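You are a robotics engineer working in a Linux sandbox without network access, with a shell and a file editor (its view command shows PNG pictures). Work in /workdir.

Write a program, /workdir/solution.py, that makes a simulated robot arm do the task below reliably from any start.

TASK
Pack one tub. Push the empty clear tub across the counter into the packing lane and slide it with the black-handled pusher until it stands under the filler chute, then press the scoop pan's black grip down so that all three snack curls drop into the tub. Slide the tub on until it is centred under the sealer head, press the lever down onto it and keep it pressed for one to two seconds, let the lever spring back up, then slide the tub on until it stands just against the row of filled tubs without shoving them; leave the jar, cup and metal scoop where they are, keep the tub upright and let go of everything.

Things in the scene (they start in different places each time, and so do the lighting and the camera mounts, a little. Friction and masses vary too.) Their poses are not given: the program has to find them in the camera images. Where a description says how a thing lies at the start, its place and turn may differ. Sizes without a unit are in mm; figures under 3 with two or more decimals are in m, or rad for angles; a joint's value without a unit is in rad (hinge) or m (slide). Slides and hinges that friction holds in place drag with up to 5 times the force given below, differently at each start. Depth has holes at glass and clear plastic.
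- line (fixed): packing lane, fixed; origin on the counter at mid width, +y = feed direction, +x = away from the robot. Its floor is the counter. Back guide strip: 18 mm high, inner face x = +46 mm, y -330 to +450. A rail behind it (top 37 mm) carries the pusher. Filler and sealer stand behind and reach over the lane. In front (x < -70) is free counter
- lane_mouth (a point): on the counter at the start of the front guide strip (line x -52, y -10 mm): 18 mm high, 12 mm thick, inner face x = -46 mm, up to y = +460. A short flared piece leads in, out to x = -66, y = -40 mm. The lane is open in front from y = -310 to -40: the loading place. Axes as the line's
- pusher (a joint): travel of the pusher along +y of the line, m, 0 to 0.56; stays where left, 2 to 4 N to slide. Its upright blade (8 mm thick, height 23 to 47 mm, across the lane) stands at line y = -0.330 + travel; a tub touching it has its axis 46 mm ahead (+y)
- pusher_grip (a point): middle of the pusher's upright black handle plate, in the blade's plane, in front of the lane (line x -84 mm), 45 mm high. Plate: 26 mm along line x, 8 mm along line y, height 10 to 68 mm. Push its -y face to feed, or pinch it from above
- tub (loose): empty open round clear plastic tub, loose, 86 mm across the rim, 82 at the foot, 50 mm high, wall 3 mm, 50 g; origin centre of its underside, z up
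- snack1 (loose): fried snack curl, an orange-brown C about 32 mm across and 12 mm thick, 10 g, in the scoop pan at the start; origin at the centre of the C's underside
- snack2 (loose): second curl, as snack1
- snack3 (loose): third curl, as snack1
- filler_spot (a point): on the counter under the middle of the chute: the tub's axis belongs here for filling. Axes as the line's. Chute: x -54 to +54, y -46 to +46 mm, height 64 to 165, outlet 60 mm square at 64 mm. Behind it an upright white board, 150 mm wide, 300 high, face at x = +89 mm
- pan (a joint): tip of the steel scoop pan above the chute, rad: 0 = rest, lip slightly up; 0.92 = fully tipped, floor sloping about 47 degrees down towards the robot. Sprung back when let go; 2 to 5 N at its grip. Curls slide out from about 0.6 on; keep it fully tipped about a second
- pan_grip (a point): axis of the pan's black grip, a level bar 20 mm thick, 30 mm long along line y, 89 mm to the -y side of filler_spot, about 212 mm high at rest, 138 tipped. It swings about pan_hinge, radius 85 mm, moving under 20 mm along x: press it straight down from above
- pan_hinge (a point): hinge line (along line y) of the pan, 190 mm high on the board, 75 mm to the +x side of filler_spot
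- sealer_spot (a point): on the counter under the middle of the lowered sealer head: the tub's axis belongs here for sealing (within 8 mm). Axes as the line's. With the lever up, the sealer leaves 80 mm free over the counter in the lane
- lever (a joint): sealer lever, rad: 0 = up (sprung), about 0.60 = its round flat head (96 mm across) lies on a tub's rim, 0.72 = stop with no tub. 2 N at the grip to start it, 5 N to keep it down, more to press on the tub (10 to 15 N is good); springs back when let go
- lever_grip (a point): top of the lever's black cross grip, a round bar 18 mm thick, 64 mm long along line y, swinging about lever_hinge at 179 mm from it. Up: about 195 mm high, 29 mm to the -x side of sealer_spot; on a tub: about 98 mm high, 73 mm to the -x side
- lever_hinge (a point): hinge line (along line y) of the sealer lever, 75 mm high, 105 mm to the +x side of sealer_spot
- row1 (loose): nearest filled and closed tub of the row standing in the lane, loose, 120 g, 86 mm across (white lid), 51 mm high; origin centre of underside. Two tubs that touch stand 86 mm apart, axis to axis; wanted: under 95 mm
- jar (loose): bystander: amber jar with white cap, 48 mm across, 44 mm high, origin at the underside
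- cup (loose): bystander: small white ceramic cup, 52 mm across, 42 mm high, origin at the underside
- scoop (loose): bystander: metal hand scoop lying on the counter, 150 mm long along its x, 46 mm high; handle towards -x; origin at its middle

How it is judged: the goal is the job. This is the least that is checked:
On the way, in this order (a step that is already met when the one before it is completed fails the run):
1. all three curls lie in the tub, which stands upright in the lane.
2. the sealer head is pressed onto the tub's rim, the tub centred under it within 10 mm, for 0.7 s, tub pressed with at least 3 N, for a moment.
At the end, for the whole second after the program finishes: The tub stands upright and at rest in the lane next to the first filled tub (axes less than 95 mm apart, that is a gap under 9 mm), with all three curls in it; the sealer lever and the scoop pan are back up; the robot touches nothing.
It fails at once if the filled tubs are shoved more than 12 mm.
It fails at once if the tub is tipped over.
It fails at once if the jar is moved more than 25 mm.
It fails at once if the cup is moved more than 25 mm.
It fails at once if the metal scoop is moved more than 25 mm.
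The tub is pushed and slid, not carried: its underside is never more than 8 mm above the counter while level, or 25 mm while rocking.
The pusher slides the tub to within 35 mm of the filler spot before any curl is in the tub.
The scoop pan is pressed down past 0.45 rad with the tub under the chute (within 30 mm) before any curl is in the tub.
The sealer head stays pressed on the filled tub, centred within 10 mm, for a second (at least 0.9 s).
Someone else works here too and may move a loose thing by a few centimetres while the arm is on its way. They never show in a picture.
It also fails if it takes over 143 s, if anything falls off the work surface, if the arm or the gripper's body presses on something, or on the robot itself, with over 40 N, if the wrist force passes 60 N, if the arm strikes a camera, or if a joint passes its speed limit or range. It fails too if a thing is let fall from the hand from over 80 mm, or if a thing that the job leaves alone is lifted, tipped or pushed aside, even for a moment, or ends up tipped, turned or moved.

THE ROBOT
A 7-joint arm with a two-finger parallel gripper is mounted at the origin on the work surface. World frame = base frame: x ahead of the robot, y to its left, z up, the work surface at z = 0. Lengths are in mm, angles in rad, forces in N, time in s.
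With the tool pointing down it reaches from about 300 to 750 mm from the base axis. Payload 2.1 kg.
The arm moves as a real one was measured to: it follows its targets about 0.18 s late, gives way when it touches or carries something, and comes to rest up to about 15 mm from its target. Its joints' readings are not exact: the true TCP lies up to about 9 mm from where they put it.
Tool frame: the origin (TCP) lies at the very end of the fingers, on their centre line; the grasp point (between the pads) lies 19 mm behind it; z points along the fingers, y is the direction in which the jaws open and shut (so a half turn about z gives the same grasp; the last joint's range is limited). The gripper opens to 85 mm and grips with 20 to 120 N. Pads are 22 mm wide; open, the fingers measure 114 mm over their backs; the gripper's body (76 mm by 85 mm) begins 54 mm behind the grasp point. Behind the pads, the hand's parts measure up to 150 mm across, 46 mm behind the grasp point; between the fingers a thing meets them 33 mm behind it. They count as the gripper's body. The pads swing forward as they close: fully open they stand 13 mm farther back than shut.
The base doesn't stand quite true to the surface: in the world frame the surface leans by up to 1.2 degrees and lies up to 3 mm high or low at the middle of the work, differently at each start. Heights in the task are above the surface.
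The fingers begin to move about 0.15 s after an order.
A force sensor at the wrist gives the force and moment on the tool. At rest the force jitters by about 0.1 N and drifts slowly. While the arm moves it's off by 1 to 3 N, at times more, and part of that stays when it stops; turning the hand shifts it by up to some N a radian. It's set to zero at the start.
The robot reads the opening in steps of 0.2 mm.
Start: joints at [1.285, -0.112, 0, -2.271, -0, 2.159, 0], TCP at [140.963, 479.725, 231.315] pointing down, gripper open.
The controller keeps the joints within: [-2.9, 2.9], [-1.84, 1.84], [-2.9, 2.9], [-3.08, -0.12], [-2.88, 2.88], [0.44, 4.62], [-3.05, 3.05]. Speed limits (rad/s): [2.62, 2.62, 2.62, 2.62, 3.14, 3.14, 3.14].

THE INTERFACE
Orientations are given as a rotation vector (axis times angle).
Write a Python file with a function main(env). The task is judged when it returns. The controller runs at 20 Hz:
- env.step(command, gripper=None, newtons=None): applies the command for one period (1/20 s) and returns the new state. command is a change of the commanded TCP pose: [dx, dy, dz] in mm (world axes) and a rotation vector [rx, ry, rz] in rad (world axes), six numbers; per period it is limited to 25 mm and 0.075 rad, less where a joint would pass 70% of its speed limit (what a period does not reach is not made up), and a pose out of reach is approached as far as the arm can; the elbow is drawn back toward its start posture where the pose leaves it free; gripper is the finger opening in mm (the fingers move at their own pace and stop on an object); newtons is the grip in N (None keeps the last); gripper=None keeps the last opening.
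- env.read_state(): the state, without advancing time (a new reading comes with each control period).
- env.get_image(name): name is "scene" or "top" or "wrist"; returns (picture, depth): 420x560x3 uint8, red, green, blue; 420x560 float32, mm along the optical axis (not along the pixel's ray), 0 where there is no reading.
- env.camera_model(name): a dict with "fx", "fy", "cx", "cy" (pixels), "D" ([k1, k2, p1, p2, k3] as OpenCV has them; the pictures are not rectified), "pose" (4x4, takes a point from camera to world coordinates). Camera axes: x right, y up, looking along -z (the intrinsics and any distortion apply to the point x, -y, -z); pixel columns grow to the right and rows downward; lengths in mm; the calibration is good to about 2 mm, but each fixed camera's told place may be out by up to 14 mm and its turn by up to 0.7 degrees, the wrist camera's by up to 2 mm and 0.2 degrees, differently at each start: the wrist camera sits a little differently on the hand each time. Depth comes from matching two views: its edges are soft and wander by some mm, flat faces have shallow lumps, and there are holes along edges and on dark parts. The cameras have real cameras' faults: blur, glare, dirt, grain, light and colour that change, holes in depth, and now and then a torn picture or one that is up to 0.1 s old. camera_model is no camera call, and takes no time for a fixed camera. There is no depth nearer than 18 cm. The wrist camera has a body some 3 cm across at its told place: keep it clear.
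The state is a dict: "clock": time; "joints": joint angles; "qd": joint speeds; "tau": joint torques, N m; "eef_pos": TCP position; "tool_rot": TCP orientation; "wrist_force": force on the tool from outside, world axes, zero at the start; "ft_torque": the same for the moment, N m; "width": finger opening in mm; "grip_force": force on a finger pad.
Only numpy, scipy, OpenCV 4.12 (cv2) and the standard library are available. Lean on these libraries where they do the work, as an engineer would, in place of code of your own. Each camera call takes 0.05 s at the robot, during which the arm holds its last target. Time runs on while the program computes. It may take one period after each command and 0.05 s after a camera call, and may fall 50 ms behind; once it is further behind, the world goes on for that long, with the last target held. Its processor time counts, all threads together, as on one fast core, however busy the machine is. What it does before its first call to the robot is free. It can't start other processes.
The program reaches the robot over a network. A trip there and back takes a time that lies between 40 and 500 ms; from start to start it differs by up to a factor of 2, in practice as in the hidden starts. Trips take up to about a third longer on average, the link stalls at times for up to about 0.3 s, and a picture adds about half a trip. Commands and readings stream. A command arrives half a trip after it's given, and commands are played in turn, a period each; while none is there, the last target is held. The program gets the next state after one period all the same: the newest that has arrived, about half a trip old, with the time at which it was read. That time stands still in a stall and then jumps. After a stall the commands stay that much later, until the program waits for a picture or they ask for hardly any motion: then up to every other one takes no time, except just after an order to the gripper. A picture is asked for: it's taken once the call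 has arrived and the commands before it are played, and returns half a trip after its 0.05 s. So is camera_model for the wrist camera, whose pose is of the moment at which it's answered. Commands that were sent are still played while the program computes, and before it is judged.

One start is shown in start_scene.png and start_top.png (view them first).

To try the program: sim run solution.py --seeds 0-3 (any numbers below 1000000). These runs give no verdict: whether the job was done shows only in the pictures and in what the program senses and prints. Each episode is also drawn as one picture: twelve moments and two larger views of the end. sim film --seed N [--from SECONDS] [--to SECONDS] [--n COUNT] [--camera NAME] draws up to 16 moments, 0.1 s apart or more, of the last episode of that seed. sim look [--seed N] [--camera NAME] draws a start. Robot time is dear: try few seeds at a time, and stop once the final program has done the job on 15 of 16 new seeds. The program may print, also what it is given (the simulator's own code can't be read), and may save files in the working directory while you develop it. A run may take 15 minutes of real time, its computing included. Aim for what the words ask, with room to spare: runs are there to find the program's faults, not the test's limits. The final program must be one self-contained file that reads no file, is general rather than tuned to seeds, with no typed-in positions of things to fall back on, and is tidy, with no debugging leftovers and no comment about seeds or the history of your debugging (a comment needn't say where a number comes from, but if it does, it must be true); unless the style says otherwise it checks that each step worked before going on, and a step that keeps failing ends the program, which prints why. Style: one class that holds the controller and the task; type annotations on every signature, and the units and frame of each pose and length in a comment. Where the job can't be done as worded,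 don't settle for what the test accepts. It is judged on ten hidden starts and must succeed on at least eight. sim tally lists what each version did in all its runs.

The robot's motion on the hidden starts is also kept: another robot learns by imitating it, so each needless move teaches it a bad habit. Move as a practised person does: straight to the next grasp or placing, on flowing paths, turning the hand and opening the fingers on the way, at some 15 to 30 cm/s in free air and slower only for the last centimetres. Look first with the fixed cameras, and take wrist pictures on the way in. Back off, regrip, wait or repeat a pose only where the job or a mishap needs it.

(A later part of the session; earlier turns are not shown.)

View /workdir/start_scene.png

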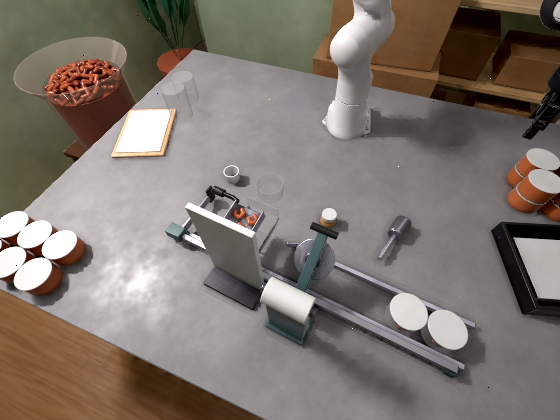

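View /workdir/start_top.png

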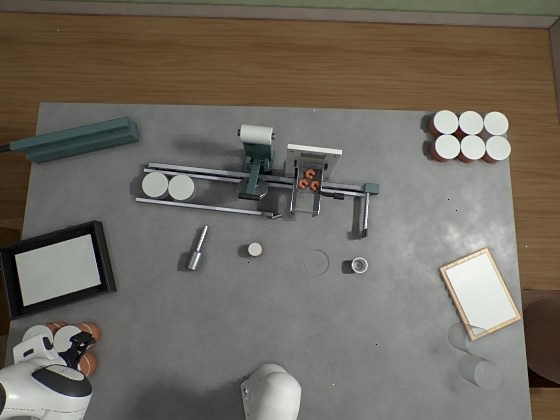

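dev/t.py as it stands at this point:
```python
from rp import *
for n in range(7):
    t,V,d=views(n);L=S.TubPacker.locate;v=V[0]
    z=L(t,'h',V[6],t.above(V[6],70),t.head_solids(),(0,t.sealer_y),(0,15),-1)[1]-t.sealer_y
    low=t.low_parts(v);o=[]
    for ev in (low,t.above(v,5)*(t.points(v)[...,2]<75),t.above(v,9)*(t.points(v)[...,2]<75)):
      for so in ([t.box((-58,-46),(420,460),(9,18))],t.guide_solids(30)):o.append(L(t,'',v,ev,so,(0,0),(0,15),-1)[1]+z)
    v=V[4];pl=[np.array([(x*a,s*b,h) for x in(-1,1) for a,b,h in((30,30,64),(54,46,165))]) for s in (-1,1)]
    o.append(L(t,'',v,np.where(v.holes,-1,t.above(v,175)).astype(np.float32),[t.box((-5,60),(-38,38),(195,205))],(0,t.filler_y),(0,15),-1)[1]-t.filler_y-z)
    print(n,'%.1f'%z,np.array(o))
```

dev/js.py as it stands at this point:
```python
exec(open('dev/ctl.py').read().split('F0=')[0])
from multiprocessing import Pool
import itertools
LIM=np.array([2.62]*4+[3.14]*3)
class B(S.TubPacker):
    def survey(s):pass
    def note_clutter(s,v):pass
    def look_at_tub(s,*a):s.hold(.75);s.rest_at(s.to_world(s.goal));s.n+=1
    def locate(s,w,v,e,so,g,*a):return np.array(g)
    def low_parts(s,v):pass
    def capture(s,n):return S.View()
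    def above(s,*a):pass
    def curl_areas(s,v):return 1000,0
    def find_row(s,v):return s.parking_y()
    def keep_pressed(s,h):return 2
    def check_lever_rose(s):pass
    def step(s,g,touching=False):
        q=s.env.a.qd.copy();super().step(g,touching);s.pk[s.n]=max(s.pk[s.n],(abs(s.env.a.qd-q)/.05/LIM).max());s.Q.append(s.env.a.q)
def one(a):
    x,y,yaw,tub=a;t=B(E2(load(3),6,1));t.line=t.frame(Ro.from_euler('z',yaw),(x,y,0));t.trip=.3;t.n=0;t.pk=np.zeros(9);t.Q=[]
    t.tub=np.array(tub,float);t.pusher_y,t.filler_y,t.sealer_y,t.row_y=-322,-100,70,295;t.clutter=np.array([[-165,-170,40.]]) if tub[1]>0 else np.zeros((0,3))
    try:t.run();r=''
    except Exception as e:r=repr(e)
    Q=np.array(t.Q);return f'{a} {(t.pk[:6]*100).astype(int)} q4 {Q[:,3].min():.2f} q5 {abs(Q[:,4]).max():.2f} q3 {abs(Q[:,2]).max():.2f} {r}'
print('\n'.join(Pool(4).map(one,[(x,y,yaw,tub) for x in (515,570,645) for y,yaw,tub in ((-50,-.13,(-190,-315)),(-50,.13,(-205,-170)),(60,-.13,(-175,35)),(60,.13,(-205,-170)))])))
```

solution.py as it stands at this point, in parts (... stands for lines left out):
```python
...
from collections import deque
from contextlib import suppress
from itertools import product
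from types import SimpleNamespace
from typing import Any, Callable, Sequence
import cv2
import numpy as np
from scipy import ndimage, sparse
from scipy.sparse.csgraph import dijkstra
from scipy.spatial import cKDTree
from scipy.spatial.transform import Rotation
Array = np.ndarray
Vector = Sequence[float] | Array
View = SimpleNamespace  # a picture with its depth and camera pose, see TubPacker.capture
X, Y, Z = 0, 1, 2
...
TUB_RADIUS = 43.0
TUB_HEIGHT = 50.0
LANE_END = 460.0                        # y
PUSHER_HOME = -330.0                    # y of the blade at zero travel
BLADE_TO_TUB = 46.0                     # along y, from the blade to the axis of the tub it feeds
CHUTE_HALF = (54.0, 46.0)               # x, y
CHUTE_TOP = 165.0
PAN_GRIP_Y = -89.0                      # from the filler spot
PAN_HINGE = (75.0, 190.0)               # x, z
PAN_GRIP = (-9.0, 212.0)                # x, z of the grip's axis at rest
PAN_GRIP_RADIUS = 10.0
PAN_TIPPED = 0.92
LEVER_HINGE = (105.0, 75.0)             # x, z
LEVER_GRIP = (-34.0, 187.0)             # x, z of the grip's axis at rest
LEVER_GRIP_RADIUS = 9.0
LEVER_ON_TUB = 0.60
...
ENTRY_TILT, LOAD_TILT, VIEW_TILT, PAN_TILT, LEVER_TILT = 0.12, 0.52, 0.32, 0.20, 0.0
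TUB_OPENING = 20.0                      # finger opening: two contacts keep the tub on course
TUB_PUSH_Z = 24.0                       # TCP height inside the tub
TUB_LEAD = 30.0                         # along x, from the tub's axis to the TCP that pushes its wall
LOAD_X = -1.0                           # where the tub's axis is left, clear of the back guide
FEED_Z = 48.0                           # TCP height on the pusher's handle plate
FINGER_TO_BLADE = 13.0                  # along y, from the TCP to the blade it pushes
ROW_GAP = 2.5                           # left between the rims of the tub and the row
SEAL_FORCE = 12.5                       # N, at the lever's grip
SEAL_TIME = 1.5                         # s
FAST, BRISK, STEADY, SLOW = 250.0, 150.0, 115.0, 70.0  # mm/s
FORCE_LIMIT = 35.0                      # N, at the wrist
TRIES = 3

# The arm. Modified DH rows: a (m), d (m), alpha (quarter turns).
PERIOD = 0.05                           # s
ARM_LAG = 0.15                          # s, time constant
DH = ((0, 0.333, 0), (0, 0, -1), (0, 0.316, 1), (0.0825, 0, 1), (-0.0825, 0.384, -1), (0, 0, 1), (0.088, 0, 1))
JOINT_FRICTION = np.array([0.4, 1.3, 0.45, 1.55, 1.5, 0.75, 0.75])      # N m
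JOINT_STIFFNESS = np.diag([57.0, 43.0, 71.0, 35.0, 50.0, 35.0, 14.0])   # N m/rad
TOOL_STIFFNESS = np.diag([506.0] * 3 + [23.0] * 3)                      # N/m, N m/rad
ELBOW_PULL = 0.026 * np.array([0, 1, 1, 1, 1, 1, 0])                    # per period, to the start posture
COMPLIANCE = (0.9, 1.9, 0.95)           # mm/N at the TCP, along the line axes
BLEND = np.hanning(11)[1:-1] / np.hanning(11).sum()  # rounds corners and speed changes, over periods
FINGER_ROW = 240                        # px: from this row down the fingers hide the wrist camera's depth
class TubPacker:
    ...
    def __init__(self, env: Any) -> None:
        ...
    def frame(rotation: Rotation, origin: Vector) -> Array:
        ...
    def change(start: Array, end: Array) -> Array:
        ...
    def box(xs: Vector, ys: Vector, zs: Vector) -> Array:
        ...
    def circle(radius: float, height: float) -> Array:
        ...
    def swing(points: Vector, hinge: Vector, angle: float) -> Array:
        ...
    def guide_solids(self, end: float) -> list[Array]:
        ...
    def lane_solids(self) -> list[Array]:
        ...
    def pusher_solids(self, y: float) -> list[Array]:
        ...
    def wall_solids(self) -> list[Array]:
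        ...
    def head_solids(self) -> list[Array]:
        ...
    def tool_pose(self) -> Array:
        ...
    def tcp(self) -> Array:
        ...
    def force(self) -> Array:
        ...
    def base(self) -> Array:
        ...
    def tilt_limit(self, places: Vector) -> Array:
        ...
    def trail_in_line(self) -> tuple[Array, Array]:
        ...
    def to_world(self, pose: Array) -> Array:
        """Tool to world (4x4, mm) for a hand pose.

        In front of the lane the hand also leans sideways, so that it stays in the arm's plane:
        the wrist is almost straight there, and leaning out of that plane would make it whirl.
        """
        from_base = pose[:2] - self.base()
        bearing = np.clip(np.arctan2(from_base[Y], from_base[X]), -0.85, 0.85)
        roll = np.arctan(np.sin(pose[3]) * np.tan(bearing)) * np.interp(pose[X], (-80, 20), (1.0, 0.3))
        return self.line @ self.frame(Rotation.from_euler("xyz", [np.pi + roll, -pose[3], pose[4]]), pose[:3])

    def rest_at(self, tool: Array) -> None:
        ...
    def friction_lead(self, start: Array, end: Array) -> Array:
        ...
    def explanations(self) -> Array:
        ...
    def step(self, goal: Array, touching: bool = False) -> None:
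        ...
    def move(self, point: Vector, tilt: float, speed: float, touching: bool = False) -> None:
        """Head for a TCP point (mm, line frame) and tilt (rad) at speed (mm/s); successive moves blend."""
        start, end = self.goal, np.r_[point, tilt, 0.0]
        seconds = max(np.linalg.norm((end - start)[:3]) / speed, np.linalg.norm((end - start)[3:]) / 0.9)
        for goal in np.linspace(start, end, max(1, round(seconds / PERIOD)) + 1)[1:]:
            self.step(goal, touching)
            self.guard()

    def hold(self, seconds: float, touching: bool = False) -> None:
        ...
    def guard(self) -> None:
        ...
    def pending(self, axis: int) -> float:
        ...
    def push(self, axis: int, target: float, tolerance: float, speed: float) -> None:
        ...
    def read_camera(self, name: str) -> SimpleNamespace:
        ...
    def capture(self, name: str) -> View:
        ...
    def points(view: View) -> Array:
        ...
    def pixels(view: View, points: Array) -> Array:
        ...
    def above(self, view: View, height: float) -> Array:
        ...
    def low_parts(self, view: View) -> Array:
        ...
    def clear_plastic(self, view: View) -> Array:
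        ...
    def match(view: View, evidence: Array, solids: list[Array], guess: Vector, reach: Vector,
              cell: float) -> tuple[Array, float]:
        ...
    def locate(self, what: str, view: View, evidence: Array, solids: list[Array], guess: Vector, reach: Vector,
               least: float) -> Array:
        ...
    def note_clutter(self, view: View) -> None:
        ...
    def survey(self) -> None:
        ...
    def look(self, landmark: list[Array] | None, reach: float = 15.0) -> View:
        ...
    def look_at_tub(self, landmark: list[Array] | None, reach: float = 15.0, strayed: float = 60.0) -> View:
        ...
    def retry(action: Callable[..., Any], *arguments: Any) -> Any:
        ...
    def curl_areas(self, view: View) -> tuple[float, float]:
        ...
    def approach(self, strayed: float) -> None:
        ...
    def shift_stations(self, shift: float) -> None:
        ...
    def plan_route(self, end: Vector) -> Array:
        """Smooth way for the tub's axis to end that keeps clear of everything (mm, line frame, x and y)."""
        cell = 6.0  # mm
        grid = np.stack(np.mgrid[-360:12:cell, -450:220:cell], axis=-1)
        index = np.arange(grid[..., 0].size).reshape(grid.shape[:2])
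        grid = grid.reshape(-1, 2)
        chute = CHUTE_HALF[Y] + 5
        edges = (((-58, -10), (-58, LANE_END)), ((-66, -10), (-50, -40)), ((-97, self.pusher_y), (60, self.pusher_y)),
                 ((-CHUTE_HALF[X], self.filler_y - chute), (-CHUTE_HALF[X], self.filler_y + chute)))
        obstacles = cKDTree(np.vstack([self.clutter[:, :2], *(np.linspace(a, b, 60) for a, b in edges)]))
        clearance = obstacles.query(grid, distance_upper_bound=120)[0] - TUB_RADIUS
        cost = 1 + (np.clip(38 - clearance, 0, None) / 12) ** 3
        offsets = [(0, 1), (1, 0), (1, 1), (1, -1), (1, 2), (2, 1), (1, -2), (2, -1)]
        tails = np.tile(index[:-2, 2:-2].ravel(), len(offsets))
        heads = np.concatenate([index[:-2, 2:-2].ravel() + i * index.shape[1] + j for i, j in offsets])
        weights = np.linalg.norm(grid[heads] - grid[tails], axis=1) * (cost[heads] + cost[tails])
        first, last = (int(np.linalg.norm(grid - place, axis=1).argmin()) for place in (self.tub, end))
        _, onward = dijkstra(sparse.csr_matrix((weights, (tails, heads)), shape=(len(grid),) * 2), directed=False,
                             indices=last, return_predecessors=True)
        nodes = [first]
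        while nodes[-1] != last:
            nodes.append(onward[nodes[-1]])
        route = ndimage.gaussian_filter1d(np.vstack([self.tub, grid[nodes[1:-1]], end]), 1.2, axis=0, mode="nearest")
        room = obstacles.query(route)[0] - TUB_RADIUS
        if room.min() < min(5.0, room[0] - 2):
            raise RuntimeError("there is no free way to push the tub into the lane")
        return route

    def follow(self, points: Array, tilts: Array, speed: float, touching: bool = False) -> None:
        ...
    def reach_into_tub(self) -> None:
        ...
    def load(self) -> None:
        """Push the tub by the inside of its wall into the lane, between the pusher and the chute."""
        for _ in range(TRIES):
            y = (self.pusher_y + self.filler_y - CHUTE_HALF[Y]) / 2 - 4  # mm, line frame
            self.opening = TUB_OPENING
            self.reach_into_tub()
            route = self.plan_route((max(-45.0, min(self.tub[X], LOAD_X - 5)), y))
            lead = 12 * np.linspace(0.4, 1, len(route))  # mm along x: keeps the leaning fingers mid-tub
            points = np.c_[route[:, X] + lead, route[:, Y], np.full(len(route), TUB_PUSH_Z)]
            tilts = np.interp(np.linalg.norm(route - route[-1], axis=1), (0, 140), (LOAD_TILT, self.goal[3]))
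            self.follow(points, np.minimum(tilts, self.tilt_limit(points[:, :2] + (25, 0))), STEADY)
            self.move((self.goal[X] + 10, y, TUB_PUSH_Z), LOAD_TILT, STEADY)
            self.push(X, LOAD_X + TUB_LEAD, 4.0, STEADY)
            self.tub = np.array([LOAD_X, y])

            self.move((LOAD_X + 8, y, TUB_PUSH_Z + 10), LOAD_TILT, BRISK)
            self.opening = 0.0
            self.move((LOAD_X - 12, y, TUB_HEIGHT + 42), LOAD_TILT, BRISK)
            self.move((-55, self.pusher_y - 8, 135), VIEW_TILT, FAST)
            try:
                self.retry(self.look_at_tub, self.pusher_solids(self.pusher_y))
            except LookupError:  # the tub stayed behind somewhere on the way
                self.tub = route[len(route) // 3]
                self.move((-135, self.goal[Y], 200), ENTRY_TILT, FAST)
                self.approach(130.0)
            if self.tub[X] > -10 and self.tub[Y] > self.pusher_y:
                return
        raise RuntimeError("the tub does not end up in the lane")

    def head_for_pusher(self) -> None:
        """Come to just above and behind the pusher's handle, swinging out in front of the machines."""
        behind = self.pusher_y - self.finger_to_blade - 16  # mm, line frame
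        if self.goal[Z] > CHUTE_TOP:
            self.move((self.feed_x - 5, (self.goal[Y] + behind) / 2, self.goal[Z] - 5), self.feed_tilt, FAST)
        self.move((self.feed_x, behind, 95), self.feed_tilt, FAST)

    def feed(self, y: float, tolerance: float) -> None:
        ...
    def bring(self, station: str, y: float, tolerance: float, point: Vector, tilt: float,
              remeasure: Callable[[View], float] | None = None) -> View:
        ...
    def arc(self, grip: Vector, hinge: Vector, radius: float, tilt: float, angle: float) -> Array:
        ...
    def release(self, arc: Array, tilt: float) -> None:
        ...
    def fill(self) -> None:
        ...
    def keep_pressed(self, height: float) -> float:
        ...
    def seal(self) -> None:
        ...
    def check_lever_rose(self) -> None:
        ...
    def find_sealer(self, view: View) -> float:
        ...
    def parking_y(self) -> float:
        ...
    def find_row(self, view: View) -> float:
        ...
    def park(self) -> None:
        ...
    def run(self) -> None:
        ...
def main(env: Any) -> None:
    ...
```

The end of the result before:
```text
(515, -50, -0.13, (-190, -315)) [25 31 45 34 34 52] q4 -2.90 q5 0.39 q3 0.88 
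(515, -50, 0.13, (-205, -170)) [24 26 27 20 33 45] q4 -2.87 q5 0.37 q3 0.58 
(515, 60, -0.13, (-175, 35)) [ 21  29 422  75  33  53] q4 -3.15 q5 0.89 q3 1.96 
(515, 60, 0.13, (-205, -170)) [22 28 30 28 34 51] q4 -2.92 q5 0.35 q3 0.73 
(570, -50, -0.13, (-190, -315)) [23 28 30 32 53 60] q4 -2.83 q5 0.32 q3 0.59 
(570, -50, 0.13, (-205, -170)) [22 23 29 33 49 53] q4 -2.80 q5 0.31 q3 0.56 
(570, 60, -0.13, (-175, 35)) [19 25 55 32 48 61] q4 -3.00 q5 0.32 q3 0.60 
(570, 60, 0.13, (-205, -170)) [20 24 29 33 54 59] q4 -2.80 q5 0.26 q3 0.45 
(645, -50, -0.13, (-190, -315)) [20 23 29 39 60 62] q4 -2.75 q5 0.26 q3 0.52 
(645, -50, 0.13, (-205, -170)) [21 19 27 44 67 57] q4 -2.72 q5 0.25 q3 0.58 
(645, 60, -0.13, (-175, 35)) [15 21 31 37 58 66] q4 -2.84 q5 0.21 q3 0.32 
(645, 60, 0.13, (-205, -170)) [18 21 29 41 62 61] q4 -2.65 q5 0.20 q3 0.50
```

```bash
cd /workdir; export OMP_NUM_THREADS=1 OPENBLAS_NUM_THREADS=1; (cat dev/ed.py; cat <<'E'
rep('''        cost = 1 + (np''','''        clearance = np.minimum(clearance, np.linalg.norm(grid - self.base(), axis=1) - NEAREST_REACH)
        cost = 1 + (np''')
rep("ARM_LAG = ","NEAREST_REACH = 300.0                   # mm from the base axis\nARM_LAG = ")
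rep("[3:]) / 0.9)","[3:]) / TURN_RATE)")
rep("FORCE_LIMIT = ","TURN_RATE = 0.75                        # rad/s\nFORCE_LIMIT = ")
open('solution.py','w').write(s)
E
) | python3 -; sed -i 's/np.array(\[\[-165,-170,40.\]\])/t.circle(26,40)+(-190,-170,0)/; s/;s.Q.append(s.env.a.q)/;s.Q.append(s.env.a.q);v=abs(s.env.a.qd-q)\/.05\/LIM;s.w=(v.argmax()+1,g[:3].round()) if v.max()>=s.pk.max() else s.w/; s/{r}/{r} {t.w}/' dev/js.py; python3 dev/js.py
```

```text
(515, -50, -0.13, (-190, -315)) [25 31 45 34 34 52] q4 -2.90 q5 0.39 q3 0.88  (np.int64(4), array([-92.,  27., 204.]))
(515, -50, 0.13, (-205, -170)) [24 26 27 20 33 45] q4 -2.87 q5 0.37 q3 0.58  (np.int64(4), array([-92.,  27., 204.]))
(515, 60, -0.13, (-175, 35)) [ 19  29 481  71  33  53] q4 -2.91 q5 0.92 q3 1.99  (np.int64(1), array([ -41., -299.,  121.]))
(515, 60, 0.13, (-205, -170)) [22 28 30 28 34 51] q4 -2.92 q5 0.35 q3 0.73  (np.int64(4), array([-92.,  27., 204.]))
(570, -50, -0.13, (-190, -315)) [23 28 30 32 53 49] q4 -2.83 q5 0.32 q3 0.59  (np.int64(4), array([ -86., -183.,  230.]))
(570, -50, 0.13, (-205, -170)) [22 23 29 33 49 48] q4 -2.80 q5 0.31 q3 0.56  (np.int64(4), array([ -88., -183.,  243.]))
(570, 60, -0.13, (-175, 35)) [18 25 72 36 48 55] q4 -2.78 q5 0.38 q3 0.72  (np.int64(1), array([ -46., -310.,  125.]))
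(570, 60, 0.13, (-205, -170)) [20 24 29 33 54 48] q4 -2.80 q5 0.26 q3 0.45  (np.int64(4), array([ -86., -183.,  230.]))
(645, -50, -0.13, (-190, -315)) [20 23 29 39 60 52] q4 -2.75 q5 0.26 q3 0.52  (np.int64(4), array([ -85., -183.,  230.]))
(645, -50, 0.13, (-205, -170)) [21 19 27 44 67 48] q4 -2.72 q5 0.25 q3 0.58  (np.int64(4), array([ -85., -182.,  230.]))
(645, 60, -0.13, (-175, 35)) [15 21 31 37 57 56] q4 -2.96 q5 0.23 q3 0.32  (np.int64(4), array([ -85., -183.,  230.]))
(645, 60, 0.13, (-205, -170)) [18 21 29 41 62 51] q4 -2.65 q5 0.20 q3 0.50  (np.int64(4), array([ -85., -183.,  230.]))
```

```bash
cd /workdir; export OMP_NUM_THREADS=1 OPENBLAS_NUM_THREADS=1; sed -i 's/self.goal\[Z\] - 5), self.feed_tilt, FAST)/self.goal[Z] - 5), self.feed_tilt, BRISK)/' solution.py; cat > dev/t.py <<'E'
src=open('dev/js.py').read().split("print('\\n'")[0].replace("s.Q.append(s.env.a.q)","s.Q.append(s.env.a.q);s.n==2 and len(s.Q)%8==0 and print(g[:3].round(),g[3].round(2),s.env.a.qd.round(2).tolist())")
exec(src);one((515,60,-.13,(-175,35)))
d=pickle.load(open('data/run2.pkl','rb'))
for c,a,s in d['calls'][::12]:
    if c=='step' and 8<s['clock']<16:print(s['eef_pos'].round(),s['joints'].round(2).tolist())
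E
python3 dev/t.py
```

```text
[-173.   35.   58.] 0.08 [0.45, -0.18, -0.15, -2.91, -0.05, 2.84, 0.46]
[-171.   35.   31.] 0.08 [0.45, -0.06, -0.14, -2.9, -0.0, 2.92, 0.44]
[-171.   35.   24.] 0.08 [0.45, 0.04, -0.12, -2.87, 0.04, 2.99, 0.41]
[-154.    6.   24.] 0.08 [0.41, 0.04, -0.12, -2.86, 0.04, 2.97, 0.37]
[-137.  -37.   24.] 0.08 [0.33, 0.04, -0.16, -2.84, 0.04, 2.94, 0.25]
[-125.  -81.   24.] 0.08 [0.25, 0.05, -0.19, -2.83, 0.05, 2.93, 0.12]
[-108. -123.   24.] 0.11 [0.15, 0.07, -0.21, -2.8, 0.07, 2.93, -0.01]
[ -98. -167.   24.] 0.2 [0.03, 0.08, -0.17, -2.86, 0.18, 3.12, -0.19]
[ -83. -210.   24.] 0.25 [-0.16, 0.13, -0.07, -2.82, 0.21, 3.17, -0.32]
[ -45. -234.   24.] 0.35 [-0.44, 0.2, 0.12, -2.78, 0.17, 3.29, -0.37]
[ -12. -238.   24.] 0.52 [-0.64, 0.32, 0.25, -2.78, 0.02, 3.58, -0.28]
[  18. -238.   24.] 0.52 [-0.68, 0.4, 0.27, -2.66, -0.06, 3.54, -0.24]
[  25. -238.   24.] 0.52 [-0.68, 0.42, 0.27, -2.61, -0.08, 3.51, -0.22]
[  27. -238.   24.] 0.52 [-0.67, 0.42, 0.26, -2.6, -0.09, 3.5, -0.21]
[  27. -238.   24.] 0.52 [-0.66, 0.42, 0.25, -2.6, -0.1, 3.5, -0.21]
[  -3. -238.   63.] 0.52 [-0.68, 0.31, 0.26, -2.7, -0.12, 3.51, -0.18]
[ -32. -279.  111.] 0.43 [-0.88, 0.07, 0.39, -2.79, -0.37, 3.36, 0.04]
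[ -55. -330.  135.] 0.32 [-2.45, 0.34, 1.77, -2.67, -0.95, 2.84, 0.31]
[ -55. -330.  135.] 0.32 [-2.48, 0.4, 1.79, -2.64, -0.93, 2.75, 0.24]
[468.  36.  30.] [0.21, 0.18, -0.12, -2.63, 0.02, 2.95, 0.17]
[474.  34.  27.] [0.19, 0.2, -0.1, -2.62, 0.02, 2.96, 0.17]
[494. -32.  27.] [-0.04, 0.23, -0.01, -2.63, 0.06, 3.11, -0.01]
[503. -98.  25.] [-0.42, 0.29, 0.21, -2.64, 0.02, 3.29, -0.16]
[ 514. -165.   24.] [-0.74, 0.37, 0.34, -2.58, -0.14, 3.35, -0.2]
[ 537. -229.   24.] [-0.95, 0.49, 0.42, -2.47, -0.25, 3.37, -0.26]
[ 601. -246.   28.] [-0.9, 0.58, 0.42, -2.25, -0.23, 3.26, -0.27]
[ 631. -249.   27.] [-0.84, 0.63, 0.39, -2.15, -0.19, 3.21, -0.28]
[ 634. -250.   27.] [-0.83, 0.64, 0.39, -2.14, -0.15, 3.21, -0.31]
[ 635. -250.   27.] [-0.82, 0.64, 0.39, -2.14, -0.13, 3.21, -0.33]
[ 603. -262.   95.] [-1.04, 0.44, 0.58, -2.26, -0.08, 3.11, -0.39]
[ 540. -350.  134.] [-1.23, 0.33, 0.62, -2.18, 0.08, 2.78, -0.64]
```

```bash
cd /workdir; export OMP_NUM_THREADS=1 OPENBLAS_NUM_THREADS=1; (cat dev/ed.py; cat <<'E'
rep("(-80, 20), (1.0, 0.3)","(-25, 30), (1.0, 0.35)")
rep("(LOAD_X - 12, y,","(LOAD_X - 22, y,")
open('solution.py','w').write(s)
E
) | python3 -; sed -i 's/for x in (515,570,645)/for x in (515,540,570,645)/' dev/js.py; python3 dev/js.py
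```

```text
(515, -50, -0.13, (-190, -315)) [25 31 70 21 32 37] q4 -2.90 q5 0.36 q3 0.64  (np.int64(3), array([ -51., -320.,  130.]))
(515, -50, 0.13, (-205, -170)) [24 26 36 22 28 32] q4 -2.87 q5 0.37 q3 0.54  (np.int64(6), array([ -48., -310.,  125.]))
(515, 60, -0.13, (-175, 35)) [ 19  29 116  24  33  37] q4 -2.91 q5 0.18 q3 0.23  (np.int64(1), array([ -51., -320.,  130.]))
(515, 60, 0.13, (-205, -170)) [22 28 36 21 32 36] q4 -2.92 q5 0.31 q3 0.42  (np.int64(3), array([ -51., -320.,  130.]))
(540, -50, -0.13, (-190, -315)) [24 30 37 26 41 43] q4 -2.87 q5 0.34 q3 0.62  (np.int64(4), array([-77.,  40., 217.]))
(540, -50, 0.13, (-205, -170)) [23 25 37 24 32 36] q4 -2.84 q5 0.34 q3 0.54  (np.int64(3), array([ -37., -279.,  111.]))
(540, 60, -0.13, (-175, 35)) [ 19  27 116  23  38  40] q4 -2.87 q5 0.17 q3 0.39  (np.int64(3), array([ -48., -310.,  125.]))
(540, 60, 0.13, (-205, -170)) [22 26 36 26 40 42] q4 -2.88 q5 0.29 q3 0.44  (np.int64(4), array([-77.,  40., 217.]))
(570, -50, -0.13, (-190, -315)) [23 28 36 31 47 49] q4 -2.83 q5 0.32 q3 0.59  (np.int64(4), array([-74.,  40., 217.]))
(570, -50, 0.13, (-205, -170)) [22 23 37 30 42 44] q4 -2.80 q5 0.31 q3 0.56  (np.int64(4), array([-75.,  40., 217.]))
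(570, 60, -0.13, (-175, 35)) [18 25 34 28 48 50] q4 -2.78 q5 0.16 q3 0.25  (np.int64(4), array([-75.,  40., 217.]))
(570, 60, 0.13, (-205, -170)) [20 24 35 32 46 48] q4 -2.80 q5 0.26 q3 0.45  (np.int64(4), array([-74.,  39., 217.]))
(645, -50, -0.13, (-190, -315)) [20 23 32 39 49 52] q4 -2.75 q5 0.26 q3 0.52  (np.int64(4), array([-69.,  42., 218.]))
(645, -50, 0.13, (-205, -170)) [21 19 35 42 45 48] q4 -2.72 q5 0.25 q3 0.58  (np.int64(4), array([-69.,  42., 218.]))
(645, 60, -0.13, (-175, 35)) [15 21 32 37 53 56] q4 -2.96 q5 0.23 q3 0.32  (np.int64(4), array([-69.,  42., 218.]))
(645, 60, 0.13, (-205, -170)) [18 21 33 40 47 51] q4 -2.65 q5 0.20 q3 0.50  (np.int64(4), array([-69.,  42., 218.]))
```

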